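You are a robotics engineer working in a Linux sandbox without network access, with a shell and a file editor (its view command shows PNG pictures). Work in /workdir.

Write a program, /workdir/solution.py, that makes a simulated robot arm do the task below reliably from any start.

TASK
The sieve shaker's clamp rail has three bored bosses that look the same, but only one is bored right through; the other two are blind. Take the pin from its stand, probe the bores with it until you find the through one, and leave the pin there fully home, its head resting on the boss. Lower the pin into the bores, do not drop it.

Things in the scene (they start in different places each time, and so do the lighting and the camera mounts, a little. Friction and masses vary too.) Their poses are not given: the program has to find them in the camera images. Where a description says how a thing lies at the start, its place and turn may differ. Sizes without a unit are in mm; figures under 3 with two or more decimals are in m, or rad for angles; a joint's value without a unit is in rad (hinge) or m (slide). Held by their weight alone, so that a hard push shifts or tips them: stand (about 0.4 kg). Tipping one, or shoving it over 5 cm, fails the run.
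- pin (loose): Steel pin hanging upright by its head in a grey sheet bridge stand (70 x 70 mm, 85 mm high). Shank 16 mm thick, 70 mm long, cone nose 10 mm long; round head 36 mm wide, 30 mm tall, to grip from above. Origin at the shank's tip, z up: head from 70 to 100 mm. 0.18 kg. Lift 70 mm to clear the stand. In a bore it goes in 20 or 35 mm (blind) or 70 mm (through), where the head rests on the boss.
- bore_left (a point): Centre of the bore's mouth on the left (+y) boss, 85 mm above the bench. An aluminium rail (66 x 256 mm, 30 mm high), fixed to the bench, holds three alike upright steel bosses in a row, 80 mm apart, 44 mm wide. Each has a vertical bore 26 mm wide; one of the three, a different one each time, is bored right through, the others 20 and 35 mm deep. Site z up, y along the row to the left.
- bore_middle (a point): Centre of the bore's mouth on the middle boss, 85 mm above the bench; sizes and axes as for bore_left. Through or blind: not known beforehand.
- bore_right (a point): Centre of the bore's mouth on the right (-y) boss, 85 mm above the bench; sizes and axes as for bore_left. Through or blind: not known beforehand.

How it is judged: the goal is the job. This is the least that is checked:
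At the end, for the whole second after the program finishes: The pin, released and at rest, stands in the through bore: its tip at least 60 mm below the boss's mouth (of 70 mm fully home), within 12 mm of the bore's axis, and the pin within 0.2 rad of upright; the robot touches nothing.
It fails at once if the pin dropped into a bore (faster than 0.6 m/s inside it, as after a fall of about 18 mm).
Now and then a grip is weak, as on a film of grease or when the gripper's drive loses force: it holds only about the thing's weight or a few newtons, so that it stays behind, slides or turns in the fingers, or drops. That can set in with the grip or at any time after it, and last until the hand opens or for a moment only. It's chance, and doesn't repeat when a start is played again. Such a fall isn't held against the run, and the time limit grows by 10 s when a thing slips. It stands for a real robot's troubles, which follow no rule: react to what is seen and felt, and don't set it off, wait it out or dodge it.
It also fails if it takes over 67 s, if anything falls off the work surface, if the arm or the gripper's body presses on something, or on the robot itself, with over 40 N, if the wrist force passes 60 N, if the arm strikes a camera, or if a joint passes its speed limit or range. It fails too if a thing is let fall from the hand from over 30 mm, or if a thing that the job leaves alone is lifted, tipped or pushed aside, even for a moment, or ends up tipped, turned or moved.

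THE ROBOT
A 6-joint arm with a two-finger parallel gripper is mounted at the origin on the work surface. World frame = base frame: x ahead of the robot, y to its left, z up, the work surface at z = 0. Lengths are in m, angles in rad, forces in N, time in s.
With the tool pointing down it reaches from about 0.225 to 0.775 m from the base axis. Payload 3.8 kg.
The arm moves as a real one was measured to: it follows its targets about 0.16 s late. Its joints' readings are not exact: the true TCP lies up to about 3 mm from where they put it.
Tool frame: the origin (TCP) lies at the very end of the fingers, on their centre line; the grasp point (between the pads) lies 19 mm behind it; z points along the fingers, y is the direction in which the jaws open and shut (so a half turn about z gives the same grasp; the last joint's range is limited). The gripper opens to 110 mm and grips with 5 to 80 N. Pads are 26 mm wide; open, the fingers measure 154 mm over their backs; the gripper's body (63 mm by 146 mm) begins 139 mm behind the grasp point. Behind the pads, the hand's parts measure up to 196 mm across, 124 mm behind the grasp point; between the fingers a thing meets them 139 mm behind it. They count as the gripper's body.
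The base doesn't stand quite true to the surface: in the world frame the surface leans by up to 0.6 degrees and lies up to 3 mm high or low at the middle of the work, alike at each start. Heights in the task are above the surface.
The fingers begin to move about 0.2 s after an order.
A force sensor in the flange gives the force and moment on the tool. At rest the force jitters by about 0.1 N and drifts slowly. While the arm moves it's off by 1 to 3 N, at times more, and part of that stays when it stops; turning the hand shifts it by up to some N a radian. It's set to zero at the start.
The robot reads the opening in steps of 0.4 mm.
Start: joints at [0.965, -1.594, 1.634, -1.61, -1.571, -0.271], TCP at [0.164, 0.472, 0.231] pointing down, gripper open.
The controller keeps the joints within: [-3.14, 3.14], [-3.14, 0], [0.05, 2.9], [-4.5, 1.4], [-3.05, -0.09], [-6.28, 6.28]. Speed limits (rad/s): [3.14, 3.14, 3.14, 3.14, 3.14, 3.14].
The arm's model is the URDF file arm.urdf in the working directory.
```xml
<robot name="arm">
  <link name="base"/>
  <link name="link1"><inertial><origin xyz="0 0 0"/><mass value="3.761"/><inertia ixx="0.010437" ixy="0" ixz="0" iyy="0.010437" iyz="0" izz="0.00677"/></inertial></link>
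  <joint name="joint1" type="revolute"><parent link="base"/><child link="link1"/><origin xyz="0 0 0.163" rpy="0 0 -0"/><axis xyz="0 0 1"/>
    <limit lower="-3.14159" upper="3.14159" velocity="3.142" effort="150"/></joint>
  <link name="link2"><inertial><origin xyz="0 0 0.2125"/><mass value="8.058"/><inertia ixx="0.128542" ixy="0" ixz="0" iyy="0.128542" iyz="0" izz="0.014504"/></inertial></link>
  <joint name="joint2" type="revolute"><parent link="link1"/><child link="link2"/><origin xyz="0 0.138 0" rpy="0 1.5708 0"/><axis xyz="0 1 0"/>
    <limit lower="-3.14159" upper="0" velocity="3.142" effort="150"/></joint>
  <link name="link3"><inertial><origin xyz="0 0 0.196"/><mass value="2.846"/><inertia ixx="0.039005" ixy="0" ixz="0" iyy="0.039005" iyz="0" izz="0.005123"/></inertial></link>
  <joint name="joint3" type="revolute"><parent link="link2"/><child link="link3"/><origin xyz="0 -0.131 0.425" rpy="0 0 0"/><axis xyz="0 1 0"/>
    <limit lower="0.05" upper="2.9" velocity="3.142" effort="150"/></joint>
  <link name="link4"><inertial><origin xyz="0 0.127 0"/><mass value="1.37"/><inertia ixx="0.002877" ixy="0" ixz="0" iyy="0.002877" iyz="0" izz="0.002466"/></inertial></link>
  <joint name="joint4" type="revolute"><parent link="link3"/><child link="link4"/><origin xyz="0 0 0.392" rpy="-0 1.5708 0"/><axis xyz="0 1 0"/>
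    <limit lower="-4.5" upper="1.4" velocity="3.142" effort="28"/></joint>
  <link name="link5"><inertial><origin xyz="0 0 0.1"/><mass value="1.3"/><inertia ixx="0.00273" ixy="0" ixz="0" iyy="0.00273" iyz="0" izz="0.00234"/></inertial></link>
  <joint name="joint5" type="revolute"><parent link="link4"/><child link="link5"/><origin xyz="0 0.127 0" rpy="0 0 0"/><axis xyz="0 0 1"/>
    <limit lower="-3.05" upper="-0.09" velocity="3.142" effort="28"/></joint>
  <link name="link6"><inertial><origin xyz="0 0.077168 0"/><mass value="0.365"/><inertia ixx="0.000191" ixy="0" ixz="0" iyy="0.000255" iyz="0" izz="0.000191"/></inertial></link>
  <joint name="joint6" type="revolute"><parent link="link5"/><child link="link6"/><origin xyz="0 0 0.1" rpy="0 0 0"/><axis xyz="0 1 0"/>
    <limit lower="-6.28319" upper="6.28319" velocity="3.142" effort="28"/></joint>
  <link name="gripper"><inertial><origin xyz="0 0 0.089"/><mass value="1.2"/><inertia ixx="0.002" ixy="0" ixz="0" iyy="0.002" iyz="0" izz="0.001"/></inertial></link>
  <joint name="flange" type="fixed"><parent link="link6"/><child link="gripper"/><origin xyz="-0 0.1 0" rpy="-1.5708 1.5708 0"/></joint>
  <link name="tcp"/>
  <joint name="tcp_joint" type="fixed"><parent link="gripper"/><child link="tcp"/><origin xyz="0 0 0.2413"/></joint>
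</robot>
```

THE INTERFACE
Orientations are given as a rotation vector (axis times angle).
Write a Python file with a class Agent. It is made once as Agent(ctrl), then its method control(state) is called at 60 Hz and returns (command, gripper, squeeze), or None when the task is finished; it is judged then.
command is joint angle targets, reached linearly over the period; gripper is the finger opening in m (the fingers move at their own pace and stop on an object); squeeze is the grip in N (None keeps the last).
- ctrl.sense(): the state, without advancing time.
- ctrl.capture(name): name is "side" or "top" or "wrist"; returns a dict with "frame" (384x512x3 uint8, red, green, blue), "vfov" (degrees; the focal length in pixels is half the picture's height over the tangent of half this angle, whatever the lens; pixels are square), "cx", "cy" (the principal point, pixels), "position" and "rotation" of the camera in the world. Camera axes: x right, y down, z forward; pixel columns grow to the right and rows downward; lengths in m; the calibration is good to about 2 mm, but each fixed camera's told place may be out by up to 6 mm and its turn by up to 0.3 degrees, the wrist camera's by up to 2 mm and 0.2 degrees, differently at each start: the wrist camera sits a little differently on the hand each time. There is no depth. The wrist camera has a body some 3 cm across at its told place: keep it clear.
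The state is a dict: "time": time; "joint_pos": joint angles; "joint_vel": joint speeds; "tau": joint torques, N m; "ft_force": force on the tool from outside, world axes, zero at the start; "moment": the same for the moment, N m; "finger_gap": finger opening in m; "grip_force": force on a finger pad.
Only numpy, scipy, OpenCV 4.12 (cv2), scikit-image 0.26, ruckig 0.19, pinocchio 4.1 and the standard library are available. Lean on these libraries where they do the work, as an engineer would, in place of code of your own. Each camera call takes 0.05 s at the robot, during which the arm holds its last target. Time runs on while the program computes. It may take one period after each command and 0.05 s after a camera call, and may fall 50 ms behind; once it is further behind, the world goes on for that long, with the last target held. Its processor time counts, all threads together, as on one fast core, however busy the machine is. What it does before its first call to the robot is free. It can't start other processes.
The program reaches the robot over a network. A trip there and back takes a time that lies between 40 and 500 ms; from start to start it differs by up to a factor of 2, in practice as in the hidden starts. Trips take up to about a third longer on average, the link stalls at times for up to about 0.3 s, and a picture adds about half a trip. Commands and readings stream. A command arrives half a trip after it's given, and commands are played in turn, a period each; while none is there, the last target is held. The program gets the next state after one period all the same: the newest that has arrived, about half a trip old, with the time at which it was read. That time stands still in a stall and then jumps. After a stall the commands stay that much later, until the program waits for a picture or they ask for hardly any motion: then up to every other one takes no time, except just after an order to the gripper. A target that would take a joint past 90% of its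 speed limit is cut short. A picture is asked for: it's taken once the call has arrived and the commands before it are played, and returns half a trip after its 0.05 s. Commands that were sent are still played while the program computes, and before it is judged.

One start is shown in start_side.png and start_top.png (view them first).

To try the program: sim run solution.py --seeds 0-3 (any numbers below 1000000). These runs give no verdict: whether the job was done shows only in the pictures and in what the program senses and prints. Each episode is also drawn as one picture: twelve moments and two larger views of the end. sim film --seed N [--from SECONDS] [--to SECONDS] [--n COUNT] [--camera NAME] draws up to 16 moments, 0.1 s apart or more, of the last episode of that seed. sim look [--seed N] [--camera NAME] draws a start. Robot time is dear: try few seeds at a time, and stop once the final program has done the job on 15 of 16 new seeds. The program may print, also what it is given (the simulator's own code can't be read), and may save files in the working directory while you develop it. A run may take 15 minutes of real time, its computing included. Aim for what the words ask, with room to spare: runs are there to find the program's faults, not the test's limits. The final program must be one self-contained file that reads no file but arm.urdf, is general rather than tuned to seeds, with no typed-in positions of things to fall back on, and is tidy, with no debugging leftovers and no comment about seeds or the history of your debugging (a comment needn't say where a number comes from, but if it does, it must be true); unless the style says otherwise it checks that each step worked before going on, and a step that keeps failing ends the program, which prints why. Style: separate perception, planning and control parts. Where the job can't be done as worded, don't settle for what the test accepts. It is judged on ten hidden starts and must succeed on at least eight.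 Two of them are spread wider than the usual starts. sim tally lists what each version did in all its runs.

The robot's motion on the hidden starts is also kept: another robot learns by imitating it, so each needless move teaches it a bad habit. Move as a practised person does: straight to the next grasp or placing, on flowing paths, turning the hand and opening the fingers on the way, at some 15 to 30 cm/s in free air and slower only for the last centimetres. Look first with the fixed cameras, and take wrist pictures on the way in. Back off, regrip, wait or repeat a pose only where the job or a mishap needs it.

View /workdir/start_side.png

View /workdir/start_top.png

```bash
cd /workdir; ls -la; sim --help; sim run --help; sim look --help; sim film --help; nproc; python3 -c "import ruckig, pinocchio, cv2; print('ok')"
```

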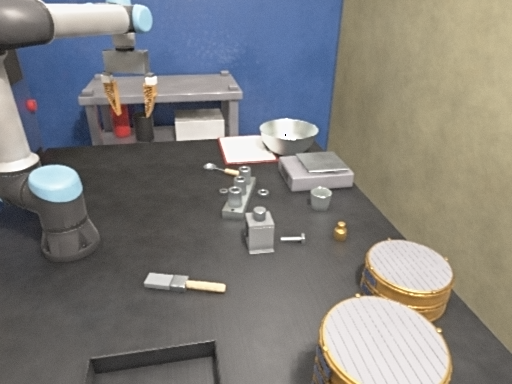

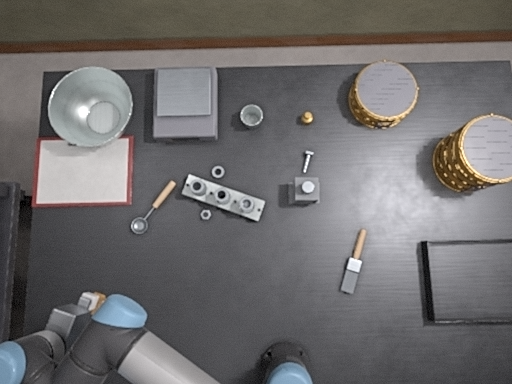

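```text
total 544
drwxr-xr-x  3 agent agent   4096 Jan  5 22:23 .
drwxr-xr-x 23 root  root    4096 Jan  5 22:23 ..
-rw-r--r--  1 agent agent   2853 Jan  1  1970 arm.urdf
drwxr-xr-x  2 agent agent   4096 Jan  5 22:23 pics
-rw-r--r--  1 agent agent 264595 Jan  1  1970 start_side.png
-rw-r--r--  1 agent agent 272132 Jan  1  1970 start_top.png
usage: sim [-h] {run,look,film,tally} ...

positional arguments:
  {run,look,film,tally}

options:
  -h, --help            show this help message and exit
usage: sim run [-h] [--seeds SEEDS] [--film] program

positional arguments:
  program

options:
  -h, --help     show this help message and exit
  --seeds SEEDS
  --film
usage: sim look [-h] [--seed SEED] [--camera CAMERA]

options:
  -h, --help       show this help message and exit
  --seed SEED
  --camera CAMERA
usage: sim film [-h] [--seed SEED] [--from START] [--to STOP] [--n N]
                [--camera CAMERA]

options:
  -h, --help       show this help message and exit
  --seed SEED
  --from START
  --to STOP
  --n N
  --camera CAMERA
4
Traceback (most recent call last):
  File "<string>", line 1, in <module>
    import ruckig, pinocchio, cv2; print('ok')
    ^^^^^^^^^^^^^^^^^^^^^^^^^^^^^
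ImportError: libstdc++.so.6: cannot open shared object file: No such file or directory
```

```bash
cd /workdir; python3 -c "
import numpy, cv2, ruckig, pinocchio
print('ok')
ims=[cv2.imread(f'pics/look_{i}.png') for i in range(1,8)]
print([i.shape for i in ims])
cv2.imwrite('m.png',numpy.vstack([numpy.hstack(ims[:3]),numpy.hstack(ims[3:6])]))
"
```

View /workdir/m.png

View /workdir/pics/look_7.png

```text
ok
[(384, 512, 3), (384, 512, 3), (384, 512, 3), (384, 512, 3), (384, 512, 3), (384, 512, 3), (384, 512, 3)]
```

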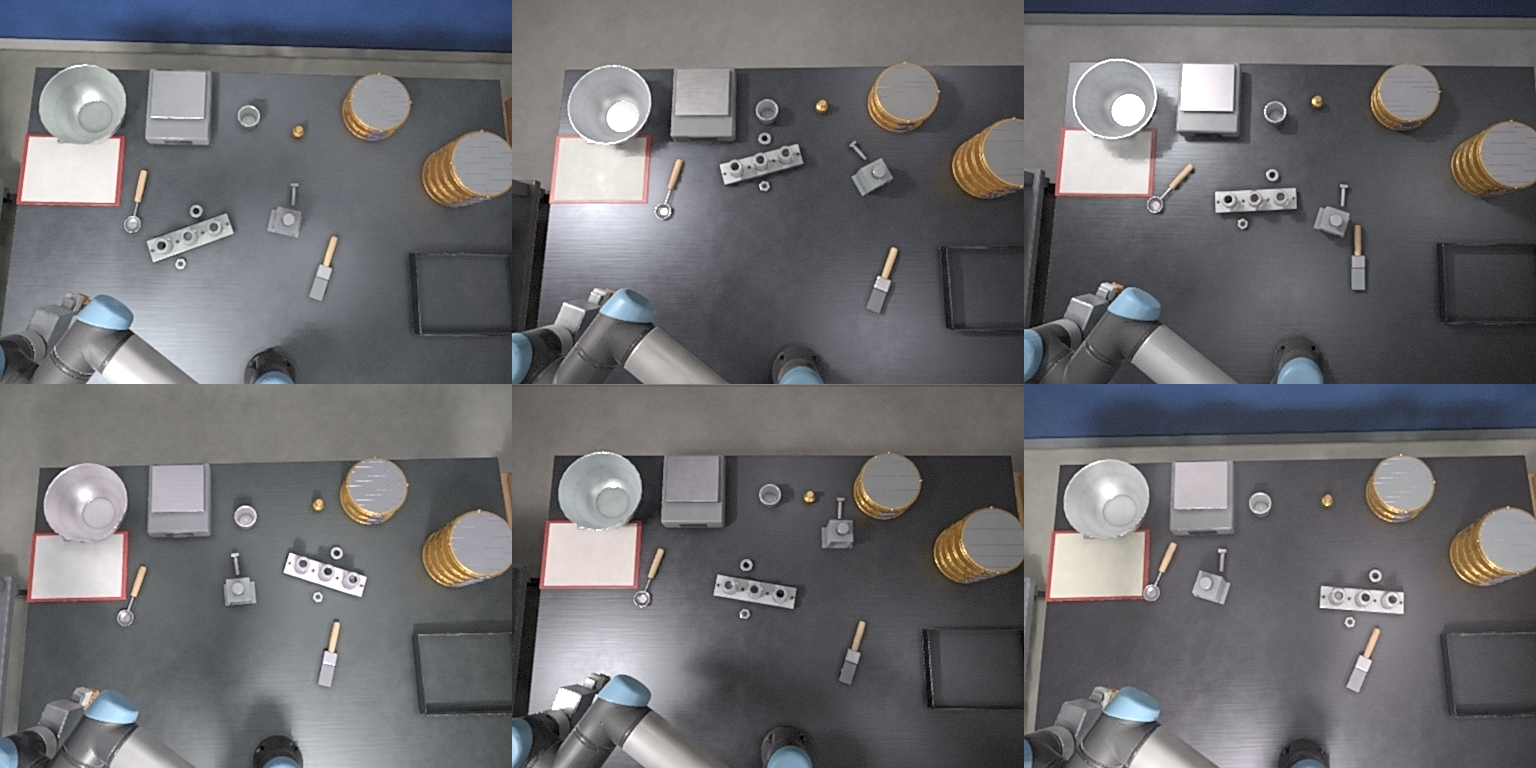

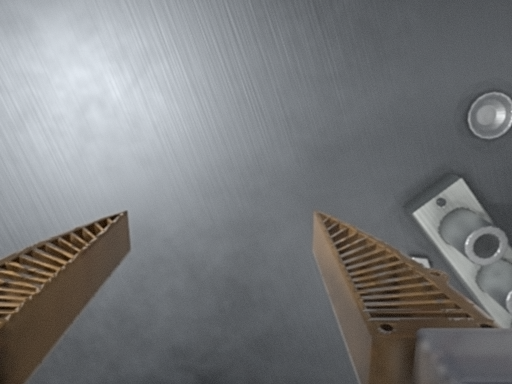

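```bash
cd /workdir; mkdir -p data; cat > grab.py <<'E'
import pickle, glob, numpy as np
class Agent:
    def __init__(s, ctrl):
        s.c=ctrl
    def control(s, st):
        d={'st':st}
        for n in ('top','side','wrist'):
            d[n]=s.c.capture(n); print(n, s.c.sense()['time'], {k:np.round(v,4) for k,v in d[n].items() if k!='frame'})
        k=len(glob.glob('/workdir/data/g*.pkl'))
        if k==0: print(st)
        pickle.dump(d,open(f'/workdir/data/g{int(abs(d["top"]["position"][0])*1e9)%1000000:06d}.pkl','wb'))
        return None
E
time sim run grab.py --seeds 0-11; ls data
```

```text
seed 0: ran (2.05 s)
  peaks (forces smoothed over 0.04 s; joint_speed as a share of its limit): {'wrist_N': 0.02, 'joint_speed': 0.0}
  printed:
    top 0.175 {'vfov': np.float64(52.3502), 'cx': np.float64(257.9477), 'cy': np.float64(189.9943), 'position': array([0.322 , 0.0584, 1.2537]), 'rotation': array([-2.1376,  2.1138, -0.1996])}
    side 0.4333 {'vfov': np.float64(53.6096), 'cx': np.float64(252.9276), 'cy': np.float64(189.3125), 'position': array([ 0.3332, -0.9671,  0.6852]), 'rotation': array([-2.0831,  0.224 , -0.115 ])}
    wrist 0.6667 {'vfov': np.float64(52.4365), 'cx': np.float64(257.1051), 'cy': np.float64(187.6275), 'position': array([0.2097, 0.5415, 0.4524]), 'rotation': array([ 2.8586, -0.4832, -0.0614])}
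seed 1: ran (1.88 s)
  peaks (forces smoothed over 0.04 s; joint_speed as a share of its limit): {'wrist_N': 0.02, 'joint_speed': 0.0}
  printed:
    top 0.1583 {'vfov': np.float64(52.3502), 'cx': np.float64(257.9477), 'cy': np.float64(189.9943), 'position': array([0.3214, 0.079 , 1.2356]), 'rotation': array([-2.1518,  2.1159, -0.2328])}
    side 0.325 {'vfov': np.float64(53.6096), 'cx': np.float64(252.9276), 'cy': np.float64(189.3125), 'position': array([ 0.3497, -0.9696,  0.681 ]), 'rotation': array([-2.0747,  0.1834, -0.1013])}
    wrist 0.5 {'vfov': np.float64(52.4365), 'cx': np.float64(257.1051), 'cy': np.float64(187.6275), 'position': array([0.2097, 0.5415, 0.4524]), 'rotation': array([ 2.8586, -0.4832, -0.0614])}
seed 2: ran (1.95 s)
  peaks (forces smoothed over 0.04 s; joint_speed as a share of its limit): {'wrist_N': 0.02, 'joint_speed': 0.0}
  printed:
    top 0.225 {'vfov': np.float64(52.3502), 'cx': np.float64(257.9477), 'cy': np.float64(189.9943), 'position': array([0.3192, 0.0504, 1.2369]), 'rotation': array([-2.1119,  2.1123, -0.1668])}
    side 0.4167 {'vfov': np.float64(53.6096), 'cx': np.float64(252.9276), 'cy': np.float64(189.3125), 'position': array([ 0.3346, -0.9587,  0.6891]), 'rotation': array([-2.0695,  0.1754, -0.1394])}
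    wrist 0.6083 {'vfov': np.float64(52.4365), 'cx': np.float64(257.1051), 'cy': np.float64(187.6275), 'position': array([0.2097, 0.5415, 0.4524]), 'rotation': array([ 2.8586, -0.4832, -0.0614])}
seed 3: ran (1.84 s)
  peaks (forces smoothed over 0.04 s; joint_speed as a share of its limit): {'wrist_N': 0.02, 'joint_speed': 0.0}
  printed:
    top 0.1333 {'vfov': np.float64(52.3502), 'cx': np.float64(257.9477), 'cy': np.float64(189.9943), 'position': array([0.3481, 0.0469, 1.2699]), 'rotation': array([-2.161 ,  2.1294, -0.1533])}
    side 0.3083 {'vfov': np.float64(53.6096), 'cx': np.float64(252.9276), 'cy': np.float64(189.3125), 'position': array([ 0.3506, -0.9566,  0.678 ]), 'rotation': array([-2.0872,  0.1648, -0.1161])}
    wrist 0.5 {'vfov': np.float64(52.4365), 'cx': np.float64(257.1051), 'cy': np.float64(187.6275), 'position': array([0.2097, 0.5415, 0.4524]), 'rotation': array([ 2.8586, -0.4832, -0.0614])}
    {'time': 0.0, 'joint_pos': array([ 0.964716, -1.594296,  1.6338  , -1.610292, -1.570764, -0.271296]), 'joint_vel': array([-2.79177766e-04,  4.68042855e-04,  2.38135516e-05,  4.49593796e-04,
           -4.47179661e-04, -3.38937434e-04]), 'tau': array([ 4.78476934e-02, -2.35329821e+01, -2.45589892e+01, -2.80328390e+00,
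            1.68352409e-02, -5.30463339e-04]), 'ft_force': array([0., 0., 0.]), 'moment': array([-0.00406134,  0.00063612,  0.00309606]), 'grip_force': 0.0, 'finger_gap': 0.110495}
seed 4: ran (1.91 s)
  peaks (forces smoothed over 0.04 s; joint_speed as a share of its limit): {'wrist_N': 0.02, 'joint_speed': 0.0}
  printed:
    top 0.1583 {'vfov': np.float64(52.3502), 'cx': np.float64(257.9477), 'cy': np.float64(189.9943), 'position': array([0.338 , 0.0499, 1.2595]), 'rotation': array([-2.0955,  2.1533, -0.1971])}
    side 0.3833 {'vfov': np.float64(53.6096), 'cx': np.float64(252.9276), 'cy': np.float64(189.3125), 'position': array([ 0.3262, -0.9582,  0.679 ]), 'rotation': array([-2.0848,  0.2502, -0.1233])}
    wrist 0.5667 {'vfov': np.float64(52.4365), 'cx': np.float64(257.1051), 'cy': np.float64(187.6275), 'position': array([0.2097, 0.5415, 0.4524]), 'rotation': array([ 2.8586, -0.4832, -0.0614])}
seed 5: ran (2.07 s)
  peaks (forces smoothed over 0.04 s; joint_speed as a share of its limit): {'wrist_N': 0.02, 'joint_speed': 0.0}
  printed:
    top 0.1167 {'vfov': np.float64(52.3502), 'cx': np.float64(257.9477), 'cy': np.float64(189.9943), 'position': array([0.3252, 0.0582, 1.2671]), 'rotation': array([-2.1268,  2.14  , -0.1975])}
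    side 0.5083 {'vfov': np.float64(53.6096), 'cx': np.float64(252.9276), 'cy': np.float64(189.3125), 'position': array([ 0.3396, -0.97  ,  0.6993]), 'rotation': array([-2.0761,  0.1925, -0.0979])}
    wrist 0.7167 {'vfov': np.float64(52.4365), 'cx': np.float64(257.1051), 'cy': np.float64(187.6275), 'position': array([0.2097, 0.5415, 0.4524]), 'rotation': array([ 2.8586, -0.4832, -0.0614])}
seed 6: ran (2.02 s)
  peaks (forces smoothed over 0.04 s; joint_speed as a share of its limit): {'wrist_N': 0.02, 'joint_speed': 0.0}
  printed:
    top 0.1583 {'vfov': np.float64(52.3502), 'cx': np.float64(257.9477), 'cy': np.float64(189.9943), 'position': array([0.3171, 0.063 , 1.2338]), 'rotation': array([-2.0962,  2.1408, -0.2289])}
    side 0.4333 {'vfov': np.float64(53.6096), 'cx': np.float64(252.9276), 'cy': np.float64(189.3125), 'position': array([ 0.3347, -0.9434,  0.6716]), 'rotation': array([-2.0778,  0.2042, -0.1253])}
    wrist 0.6583 {'vfov': np.float64(52.4365), 'cx': np.float64(257.1051), 'cy': np.float64(187.6275), 'position': array([0.2097, 0.5415, 0.4524]), 'rotation': array([ 2.8586, -0.4832, -0.0614])}
seed 7: ran (1.91 s)
  peaks (forces smoothed over 0.04 s; joint_speed as a share of its limit): {'wrist_N': 0.02, 'joint_speed': 0.0}
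  printed:
    top 0.175 {'vfov': np.float64(52.3502), 'cx': np.float64(257.9477), 'cy': np.float64(189.9943), 'position': array([0.3062, 0.0582, 1.2441]), 'rotation': array([-2.1397,  2.0794, -0.2029])}
    side 0.3583 {'vfov': np.float64(53.6096), 'cx': np.float64(252.9276), 'cy': np.float64(189.3125), 'position': array([ 0.3258, -0.973 ,  0.679 ]), 'rotation': array([-2.078 ,  0.2274, -0.0995])}
    wrist 0.5667 {'vfov': np.float64(52.4365), 'cx': np.float64(257.1051), 'cy': np.float64(187.6275), 'position': array([0.2097, 0.5415, 0.4524]), 'rotation': array([ 2.8586, -0.4832, -0.0614])}
seed 8: ran (2.28 s)
  peaks (forces smoothed over 0.04 s; joint_speed as a share of its limit): {'wrist_N': 0.02, 'joint_speed': 0.0}
  printed:
    top 0.2333 {'vfov': np.float64(52.3502), 'cx': np.float64(257.9477), 'cy': np.float64(189.9943), 'position': array([0.3213, 0.0726, 1.2699]), 'rotation': array([-2.1559,  2.108 , -0.209 ])}
    side 0.5583 {'vfov': np.float64(53.6096), 'cx': np.float64(252.9276), 'cy': np.float64(189.3125), 'position': array([ 0.358 , -0.9494,  0.68  ]), 'rotation': array([-2.0855,  0.1786, -0.1326])}
    wrist 0.8917 {'vfov': np.float64(52.4365), 'cx': np.float64(257.1051), 'cy': np.float64(187.6275), 'position': array([0.2097, 0.5415, 0.4524]), 'rotation': array([ 2.8586, -0.4832, -0.0614])}
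seed 9: ran (2.07 s)
  peaks (forces smoothed over 0.04 s; joint_speed as a share of its limit): {'wrist_N': 0.02, 'joint_speed': 0.0}
  printed:
    top 0.2 {'vfov': np.float64(52.3502), 'cx': np.float64(257.9477), 'cy': np.float64(189.9943), 'position': array([0.3361, 0.0533, 1.2526]), 'rotation': array([-2.1341,  2.1004, -0.1855])}
    side 0.4583 {'vfov': np.float64(53.6096), 'cx': np.float64(252.9276), 'cy': np.float64(189.3125), 'position': array([ 0.3254, -0.9461,  0.6834]), 'rotation': array([-2.0789,  0.2147, -0.1276])}
    wrist 0.7 {'vfov': np.float64(52.4365), 'cx': np.float64(257.1051), 'cy': np.float64(187.6275), 'position': array([0.2097, 0.5415, 0.4524]), 'rotation': array([ 2.8586, -0.4832, -0.0614])}
seed 10: ran (2.02 s)
  peaks (forces smoothed over 0.04 s; joint_speed as a share of its limit): {'wrist_N': 0.02, 'joint_speed': 0.0}
  printed:
    top 0.175 {'vfov': np.float64(52.3502), 'cx': np.float64(257.9477), 'cy': np.float64(189.9943), 'position': array([0.3177, 0.0514, 1.2565]), 'rotation': array([-2.0741,  2.142 , -0.1685])}
    side 0.4333 {'vfov': np.float64(53.6096), 'cx': np.float64(252.9276), 'cy': np.float64(189.3125), 'position': array([ 0.3439, -0.9438,  0.678 ]), 'rotation': array([-2.0972,  0.1921, -0.146 ])}
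    wrist 0.6667 {'vfov': np.float64(52.4365), 'cx': np.float64(257.1051), 'cy': np.float64(187.6275), 'position': array([0.2097, 0.5415, 0.4524]), 'rotation': array([ 2.8586, -0.4832, -0.0614])}
seed 11: ran (2.0 s)
  peaks (forces smoothed over 0.04 s; joint_speed as a share of its limit): {'wrist_N': 0.02, 'joint_speed': 0.0}
  printed:
    top 0.1833 {'vfov': np.float64(52.3502), 'cx': np.float64(257.9477), 'cy': np.float64(189.9943), 'position': array([0.3327, 0.0597, 1.2699]), 'rotation': array([-2.1318,  2.1391, -0.1506])}
    side 0.35 {'vfov': np.float64(53.6096), 'cx': np.float64(252.9276), 'cy': np.float64(189.3125), 'position': array([ 0.3499, -0.981 ,  0.6896]), 'rotation': array([-2.0721,  0.2209, -0.1068])}
    wrist 0.625 {'vfov': np.float64(52.4365), 'cx': np.float64(257.1051), 'cy': np.float64(187.6275), 'position': array([0.2097, 0.5415, 0.4524]), 'rotation': array([ 2.8586, -0.4832, -0.0614])}
12 run
g008626.pkl
g048155.pkl
g051665.pkl
g065077.pkl
g108936.pkl
g184989.pkl
g215634.pkl
g246940.pkl
g312067.pkl
g398866.pkl
g692917.pkl
g711777.pkl

real	0m9.263s
user	0m0.023s
sys	0m0.005s
```

```bash
cd /workdir; cat > view.py <<'E'
import numpy as np, cv2, pickle, glob
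from scipy.spatial.transform import Rotation as R
import pinocchio as pin
fs=sorted(glob.glob('data/g*.pkl')); D=[pickle.load(open(f,'rb')) for f in fs]
m=pin.buildModelFromUrdf('arm.urdf'); d=m.createData()
pin.framesForwardKinematics(m,d,D[0]['st']['joint_pos']); T=d.oMf[m.getFrameId('tcp')]
print(T)
w=D[0]['wrist']; print(T.rotation.T@(w['position']-T.translation)); print(T.rotation.T@R.from_rotvec(w['rotation']).as_matrix())
t=[cv2.resize(x['top']['frame'][90:290,140:400,::-1],None,fx=2,fy=2,interpolation=cv2.INTER_CUBIC) for x in D]
cv2.imwrite('m.png',np.vstack([np.hstack(t[i:i+4]) for i in (0,4,8)]))
t=[cv2.resize(x['side']['frame'][110:310,130:390,::-1],None,fx=2,fy=2,interpolation=cv2.INTER_CUBIC) for x in D]
cv2.imwrite('m2.png',np.vstack([np.hstack(t[i:i+4]) for i in (0,4,8)]))
E
python3 view.py
```

View /workdir/m.png

View /workdir/m2.png

```text
  R =
   -0.328558    -0.944484 -2.30514e-05
   -0.944484     0.328558 -3.34918e-05
 3.92062e-05  1.07677e-05           -1
  p = 0.164279 0.472222 0.231086

[-0.08037054 -0.02012259 -0.22129145]
[[ 3.12401271e-04  9.70026944e-01  2.42997180e-01]
 [-9.99999202e-01  5.48848268e-06  1.26370621e-03]
 [ 1.22449539e-03 -2.42997381e-01  9.70026172e-01]]
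```

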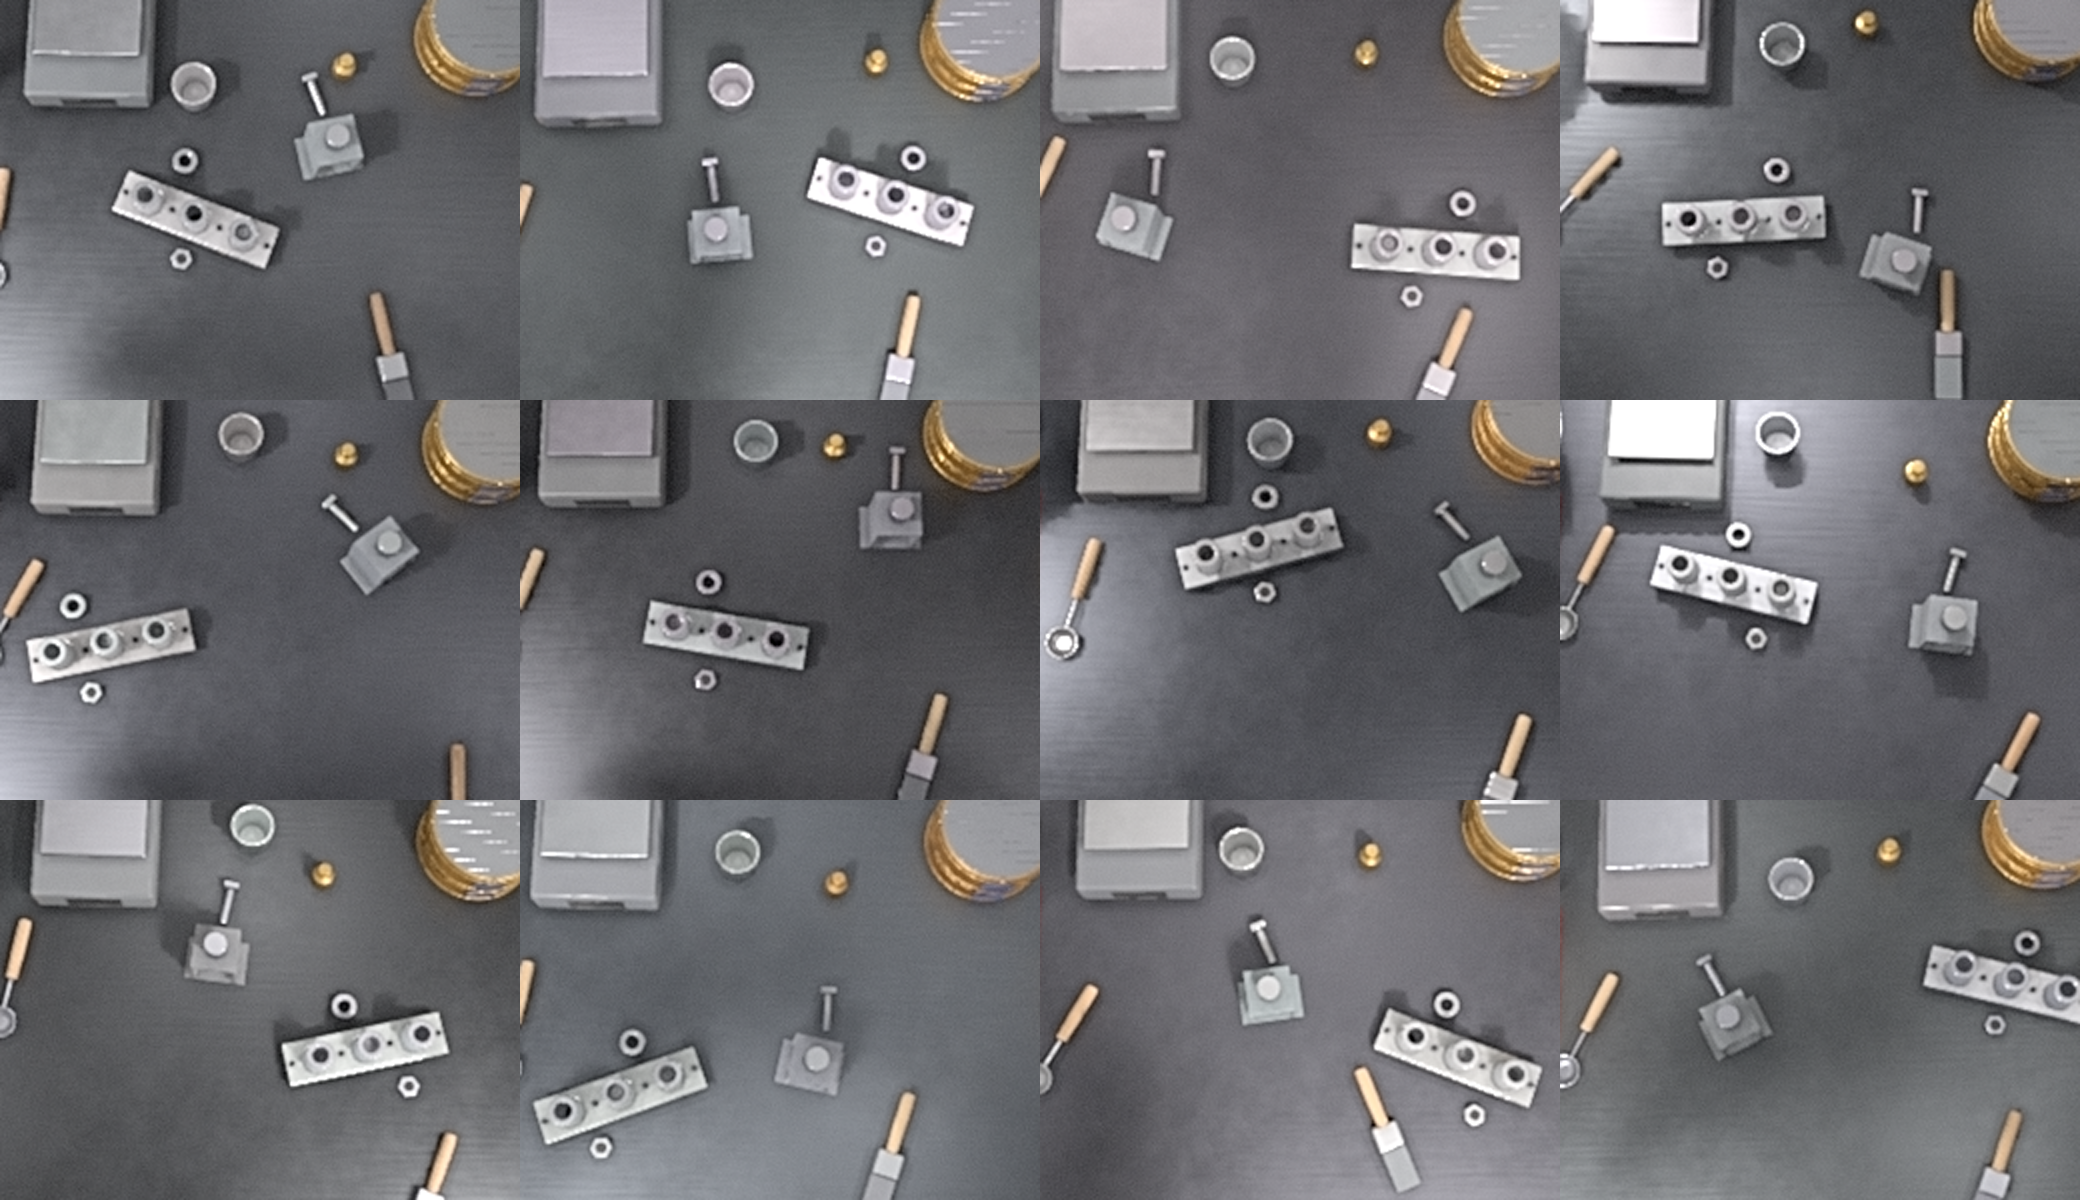

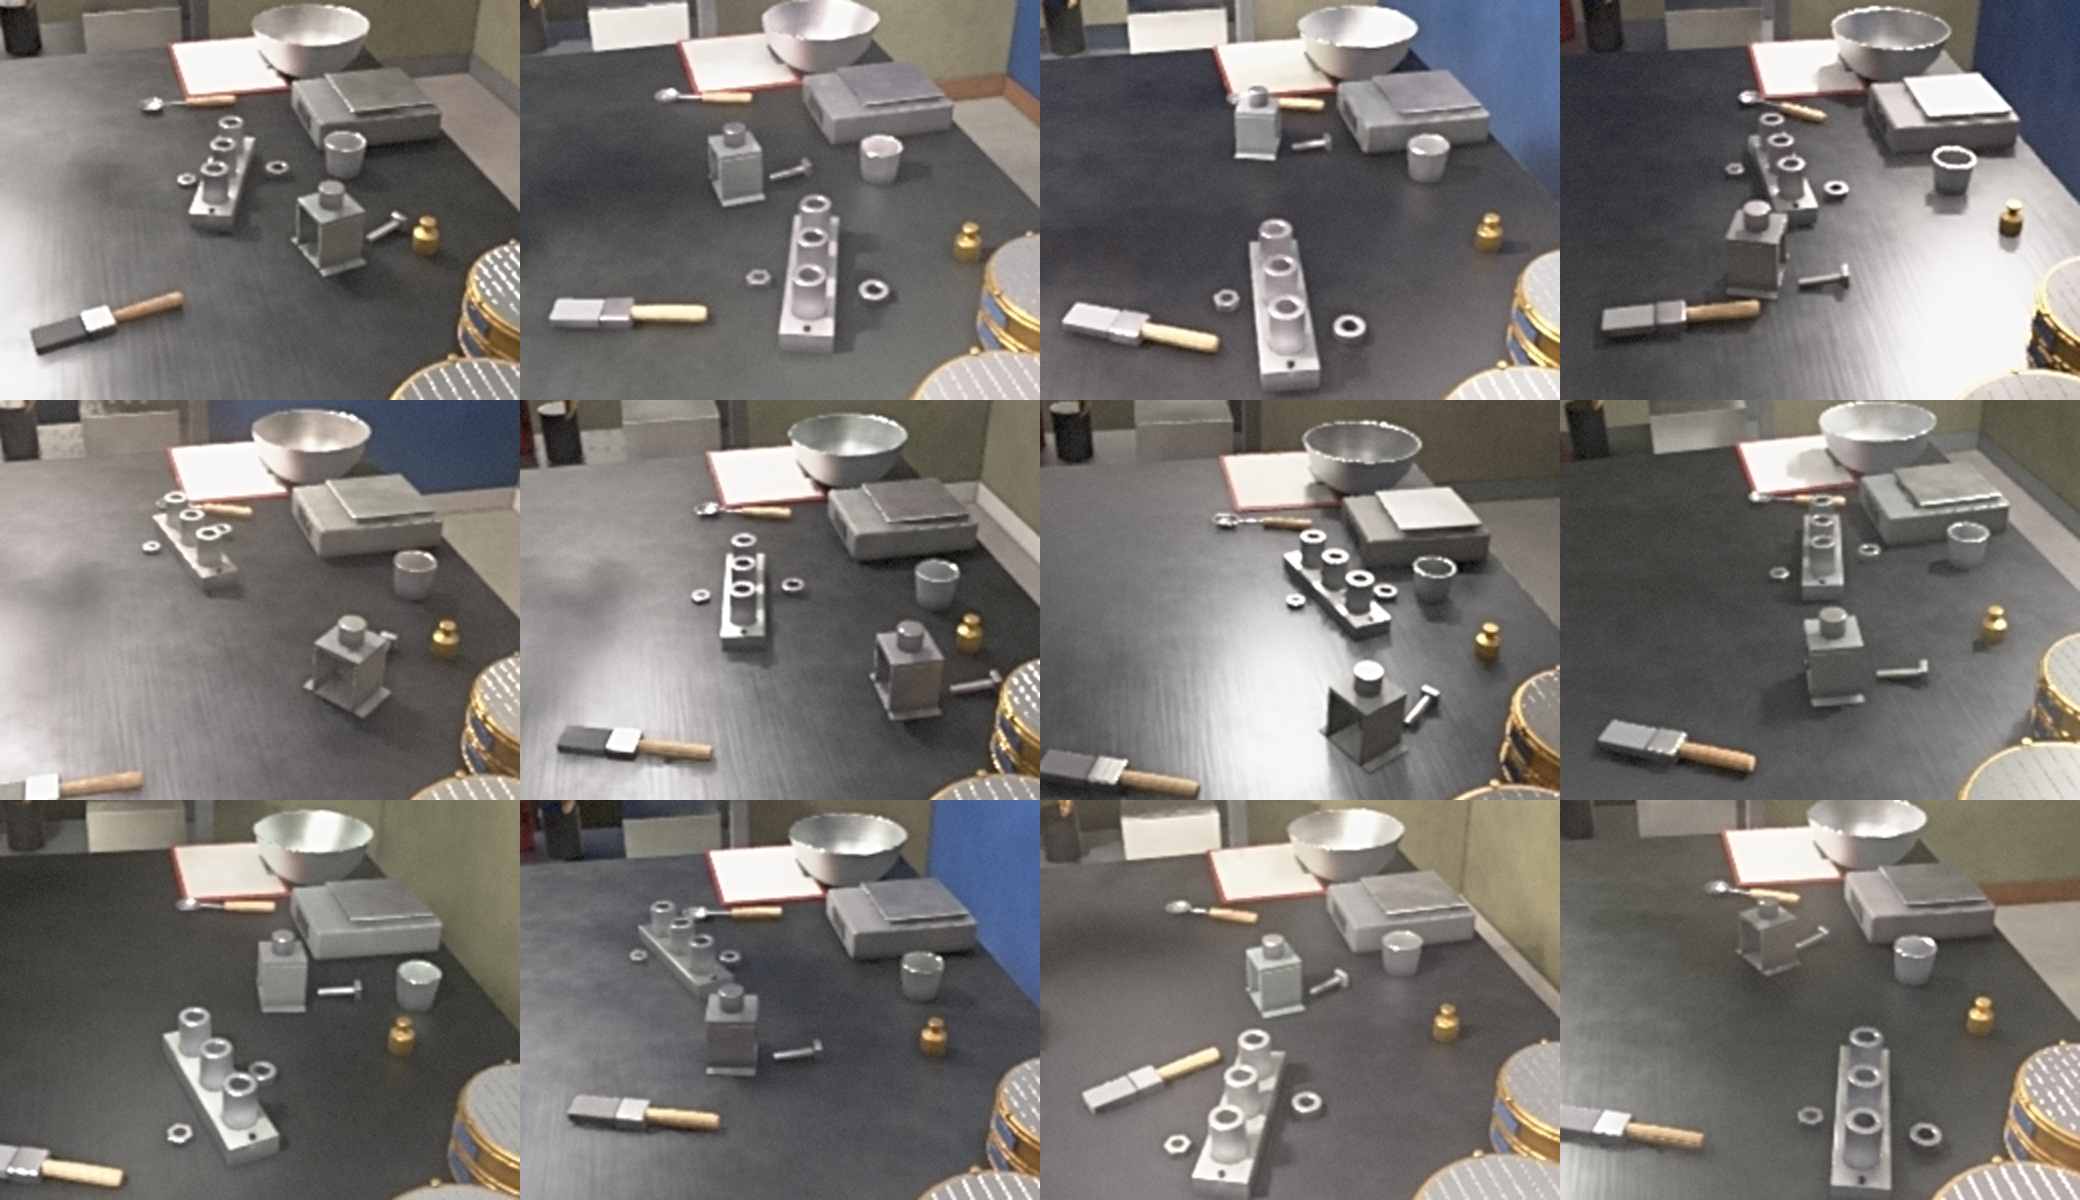

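```bash
cd /workdir; cat > per.py <<'E'
import numpy as np, cv2
from scipy import fft
from scipy.spatial.transform import Rotation
class View:
    def __init__(self, shot):
        self.rgb = shot["frame"]
        self.grey = cv2.cvtColor(self.rgb, cv2.COLOR_RGB2GRAY).astype(np.float32)
        f = 0.5*self.grey.shape[0]/np.tan(np.radians(shot["vfov"])/2)
        self.origin=np.asarray(shot["position"],float)
        K=np.array([[f,0,shot["cx"]],[0,f,shot["cy"]],[0,0,1]])
        self.KR=K@Rotation.from_rotvec(shot["rotation"]).as_matrix().T
    def project(self,p):
        h=(p-self.origin)@self.KR.T
        return h[...,:2]/h[...,2:]
CELL=0.003; X0=np.array([0.14,-0.576]); SH=(256,384)
def plan(view,z):
    H=view.KR@np.column_stack([[0,CELL,0],[CELL,0,0],np.array([*X0,z])-view.origin])
    im=cv2.warpPerspective(view.rgb.astype(np.float32),H,SH[::-1],flags=cv2.INTER_LINEAR|cv2.WARP_INVERSE_MAP,borderMode=cv2.BORDER_REPLICATE)
    g=cv2.Scharr(im,-1,0,1,scale=1/32)+1j*cv2.Scharr(im,-1,1,0,scale=1/32)
    t=(g*g).mean(2)
    return (t/(np.abs(t)+25)).astype(np.complex64)
def circle(r,z,y=0,n=32):
    a=np.arange(n)*2*np.pi/n
    return np.c_[r*np.cos(a),y+r*np.sin(a),np.full(n,z),-np.sin(a),np.cos(a),np.zeros(n)]
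def line(a,b,step=0.004):
    a,b=np.array(a,float),np.array(b,float);L=np.linalg.norm(b-a);n=int(L/step)
    return np.c_[a+np.outer((np.arange(n)+.5)/n,b-a),np.tile((b-a)/L,(n,1))]
def rect(w,l,z):
    c=[(w/2,l/2,z),(-w/2,l/2,z),(-w/2,-l/2,z),(w/2,-l/2,z)]
    return np.vstack([line(c[i-1],c[i]) for i in range(4)])
RAIL=np.vstack([rect(.066,.256,.03)]+[circle(r,.085,y,n) for y in(-.08,0,.08) for r,n in((.013,24),(.022,24))])
STAND=np.vstack([rect(.07,.07,.085),circle(.018,.115,n=48)])
def search(view,M,yaws):
    zs=np.unique(M[:,2]); F={z:plan(view,z) for z in zs}
    out=[]
    for yaw in yaws:
        S=0
        for z in zs:
            m=M[M[:,2]==z]; p=(m[:,0]+1j*m[:,1])*np.exp(1j*yaw)/CELL; t=(m[:,3]+1j*m[:,4])*np.exp(1j*yaw)
            k=np.zeros(SH,np.complex64); np.add.at(k,(np.rint(p.real).astype(int),np.rint(p.imag).astype(int)),-t*t)
            S=S+fft.fft2(F[z])*np.conj(fft.fft2(k))
        out.append(fft.ifft2(S).real/len(M))
    out=np.array(out); best=out.max(0); res=[]
    for _ in range(3):
        i,j=np.unravel_index(best.argmax(),SH); res.append((*(X0+CELL*np.array([i,j])),yaws[out[:,i,j].argmax()],best[i,j])); best[max(i-10,0):i+10,max(j-10,0):j+10]=0
    return np.array(res)
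if __name__=='__main__':
    import glob,pickle
    np.set_printoptions(precision=3,suppress=True,linewidth=200)
    for f in sorted(glob.glob('data/g*.pkl')):
        v=View(pickle.load(open(f,'rb'))['top'])
        r=search(v,RAIL,np.radians(np.arange(-90,90,2.)));s=search(v,STAND,np.radians(np.arange(-45,45,6.)))
        print(r[:2].ravel(),s[:2].ravel())
E
python3 per.py
```

```text
[ 0.521  0.123 -0.349  0.803  0.494  0.048 -0.349  0.479] [ 0.638 -0.093  0.157  0.628  0.542  0.198 -0.367  0.575]
[ 0.56  -0.168 -0.349  0.85   0.587 -0.093 -0.349  0.536] [ 0.512  0.108  0.052  0.739  0.524 -0.237 -0.367  0.562]
[ 0.479 -0.198 -0.105  0.842  0.473 -0.276 -0.07   0.524] [ 0.527  0.273 -0.367  0.761  0.539 -0.222 -0.052  0.557]
[0.497 0.135 0.07  0.81  0.491 0.216 0.07  0.485] [ 0.431 -0.111 -0.367  0.672  0.563  0.081  0.052  0.554]
[0.494 0.27  0.209 0.889 0.509 0.192 0.209 0.547] [ 0.644 -0.159  0.681  0.757  0.542  0.315  0.262  0.533]
[ 0.488  0.096 -0.175  0.792  0.476  0.018 -0.175  0.464] [ 0.674 -0.177 -0.052  0.703  0.557  0.12  -0.157  0.539]
[0.629 0.114 0.279 0.798 0.65  0.036 0.244 0.489] [ 0.584 -0.237  0.471  0.711  0.689  0.099  0.262  0.512]
[ 0.581  0.177 -0.209  0.834  0.599  0.252 -0.244  0.556] [ 0.521 -0.159 -0.157  0.738  0.587  0.255 -0.157  0.616]
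[ 0.476 -0.15   0.244  0.814  0.458 -0.072  0.244  0.503] [ 0.623  0.093 -0.052  0.749  0.488 -0.216  0.262  0.554]
[0.404 0.255 0.349 0.799 0.431 0.18  0.349 0.496] [ 0.455 -0.039 -0.157  0.653  0.374  0.327  0.367  0.533]
[ 0.431 -0.21  -0.384  0.842  0.461 -0.135 -0.384  0.535] [ 0.533  0.087  0.157  0.709  0.455 -0.126 -0.367  0.559]
[ 0.569 -0.249 -0.279  0.805  0.59  -0.174 -0.279  0.488] [ 0.518  0.186  0.471  0.705  0.539 -0.324 -0.262  0.502]
```

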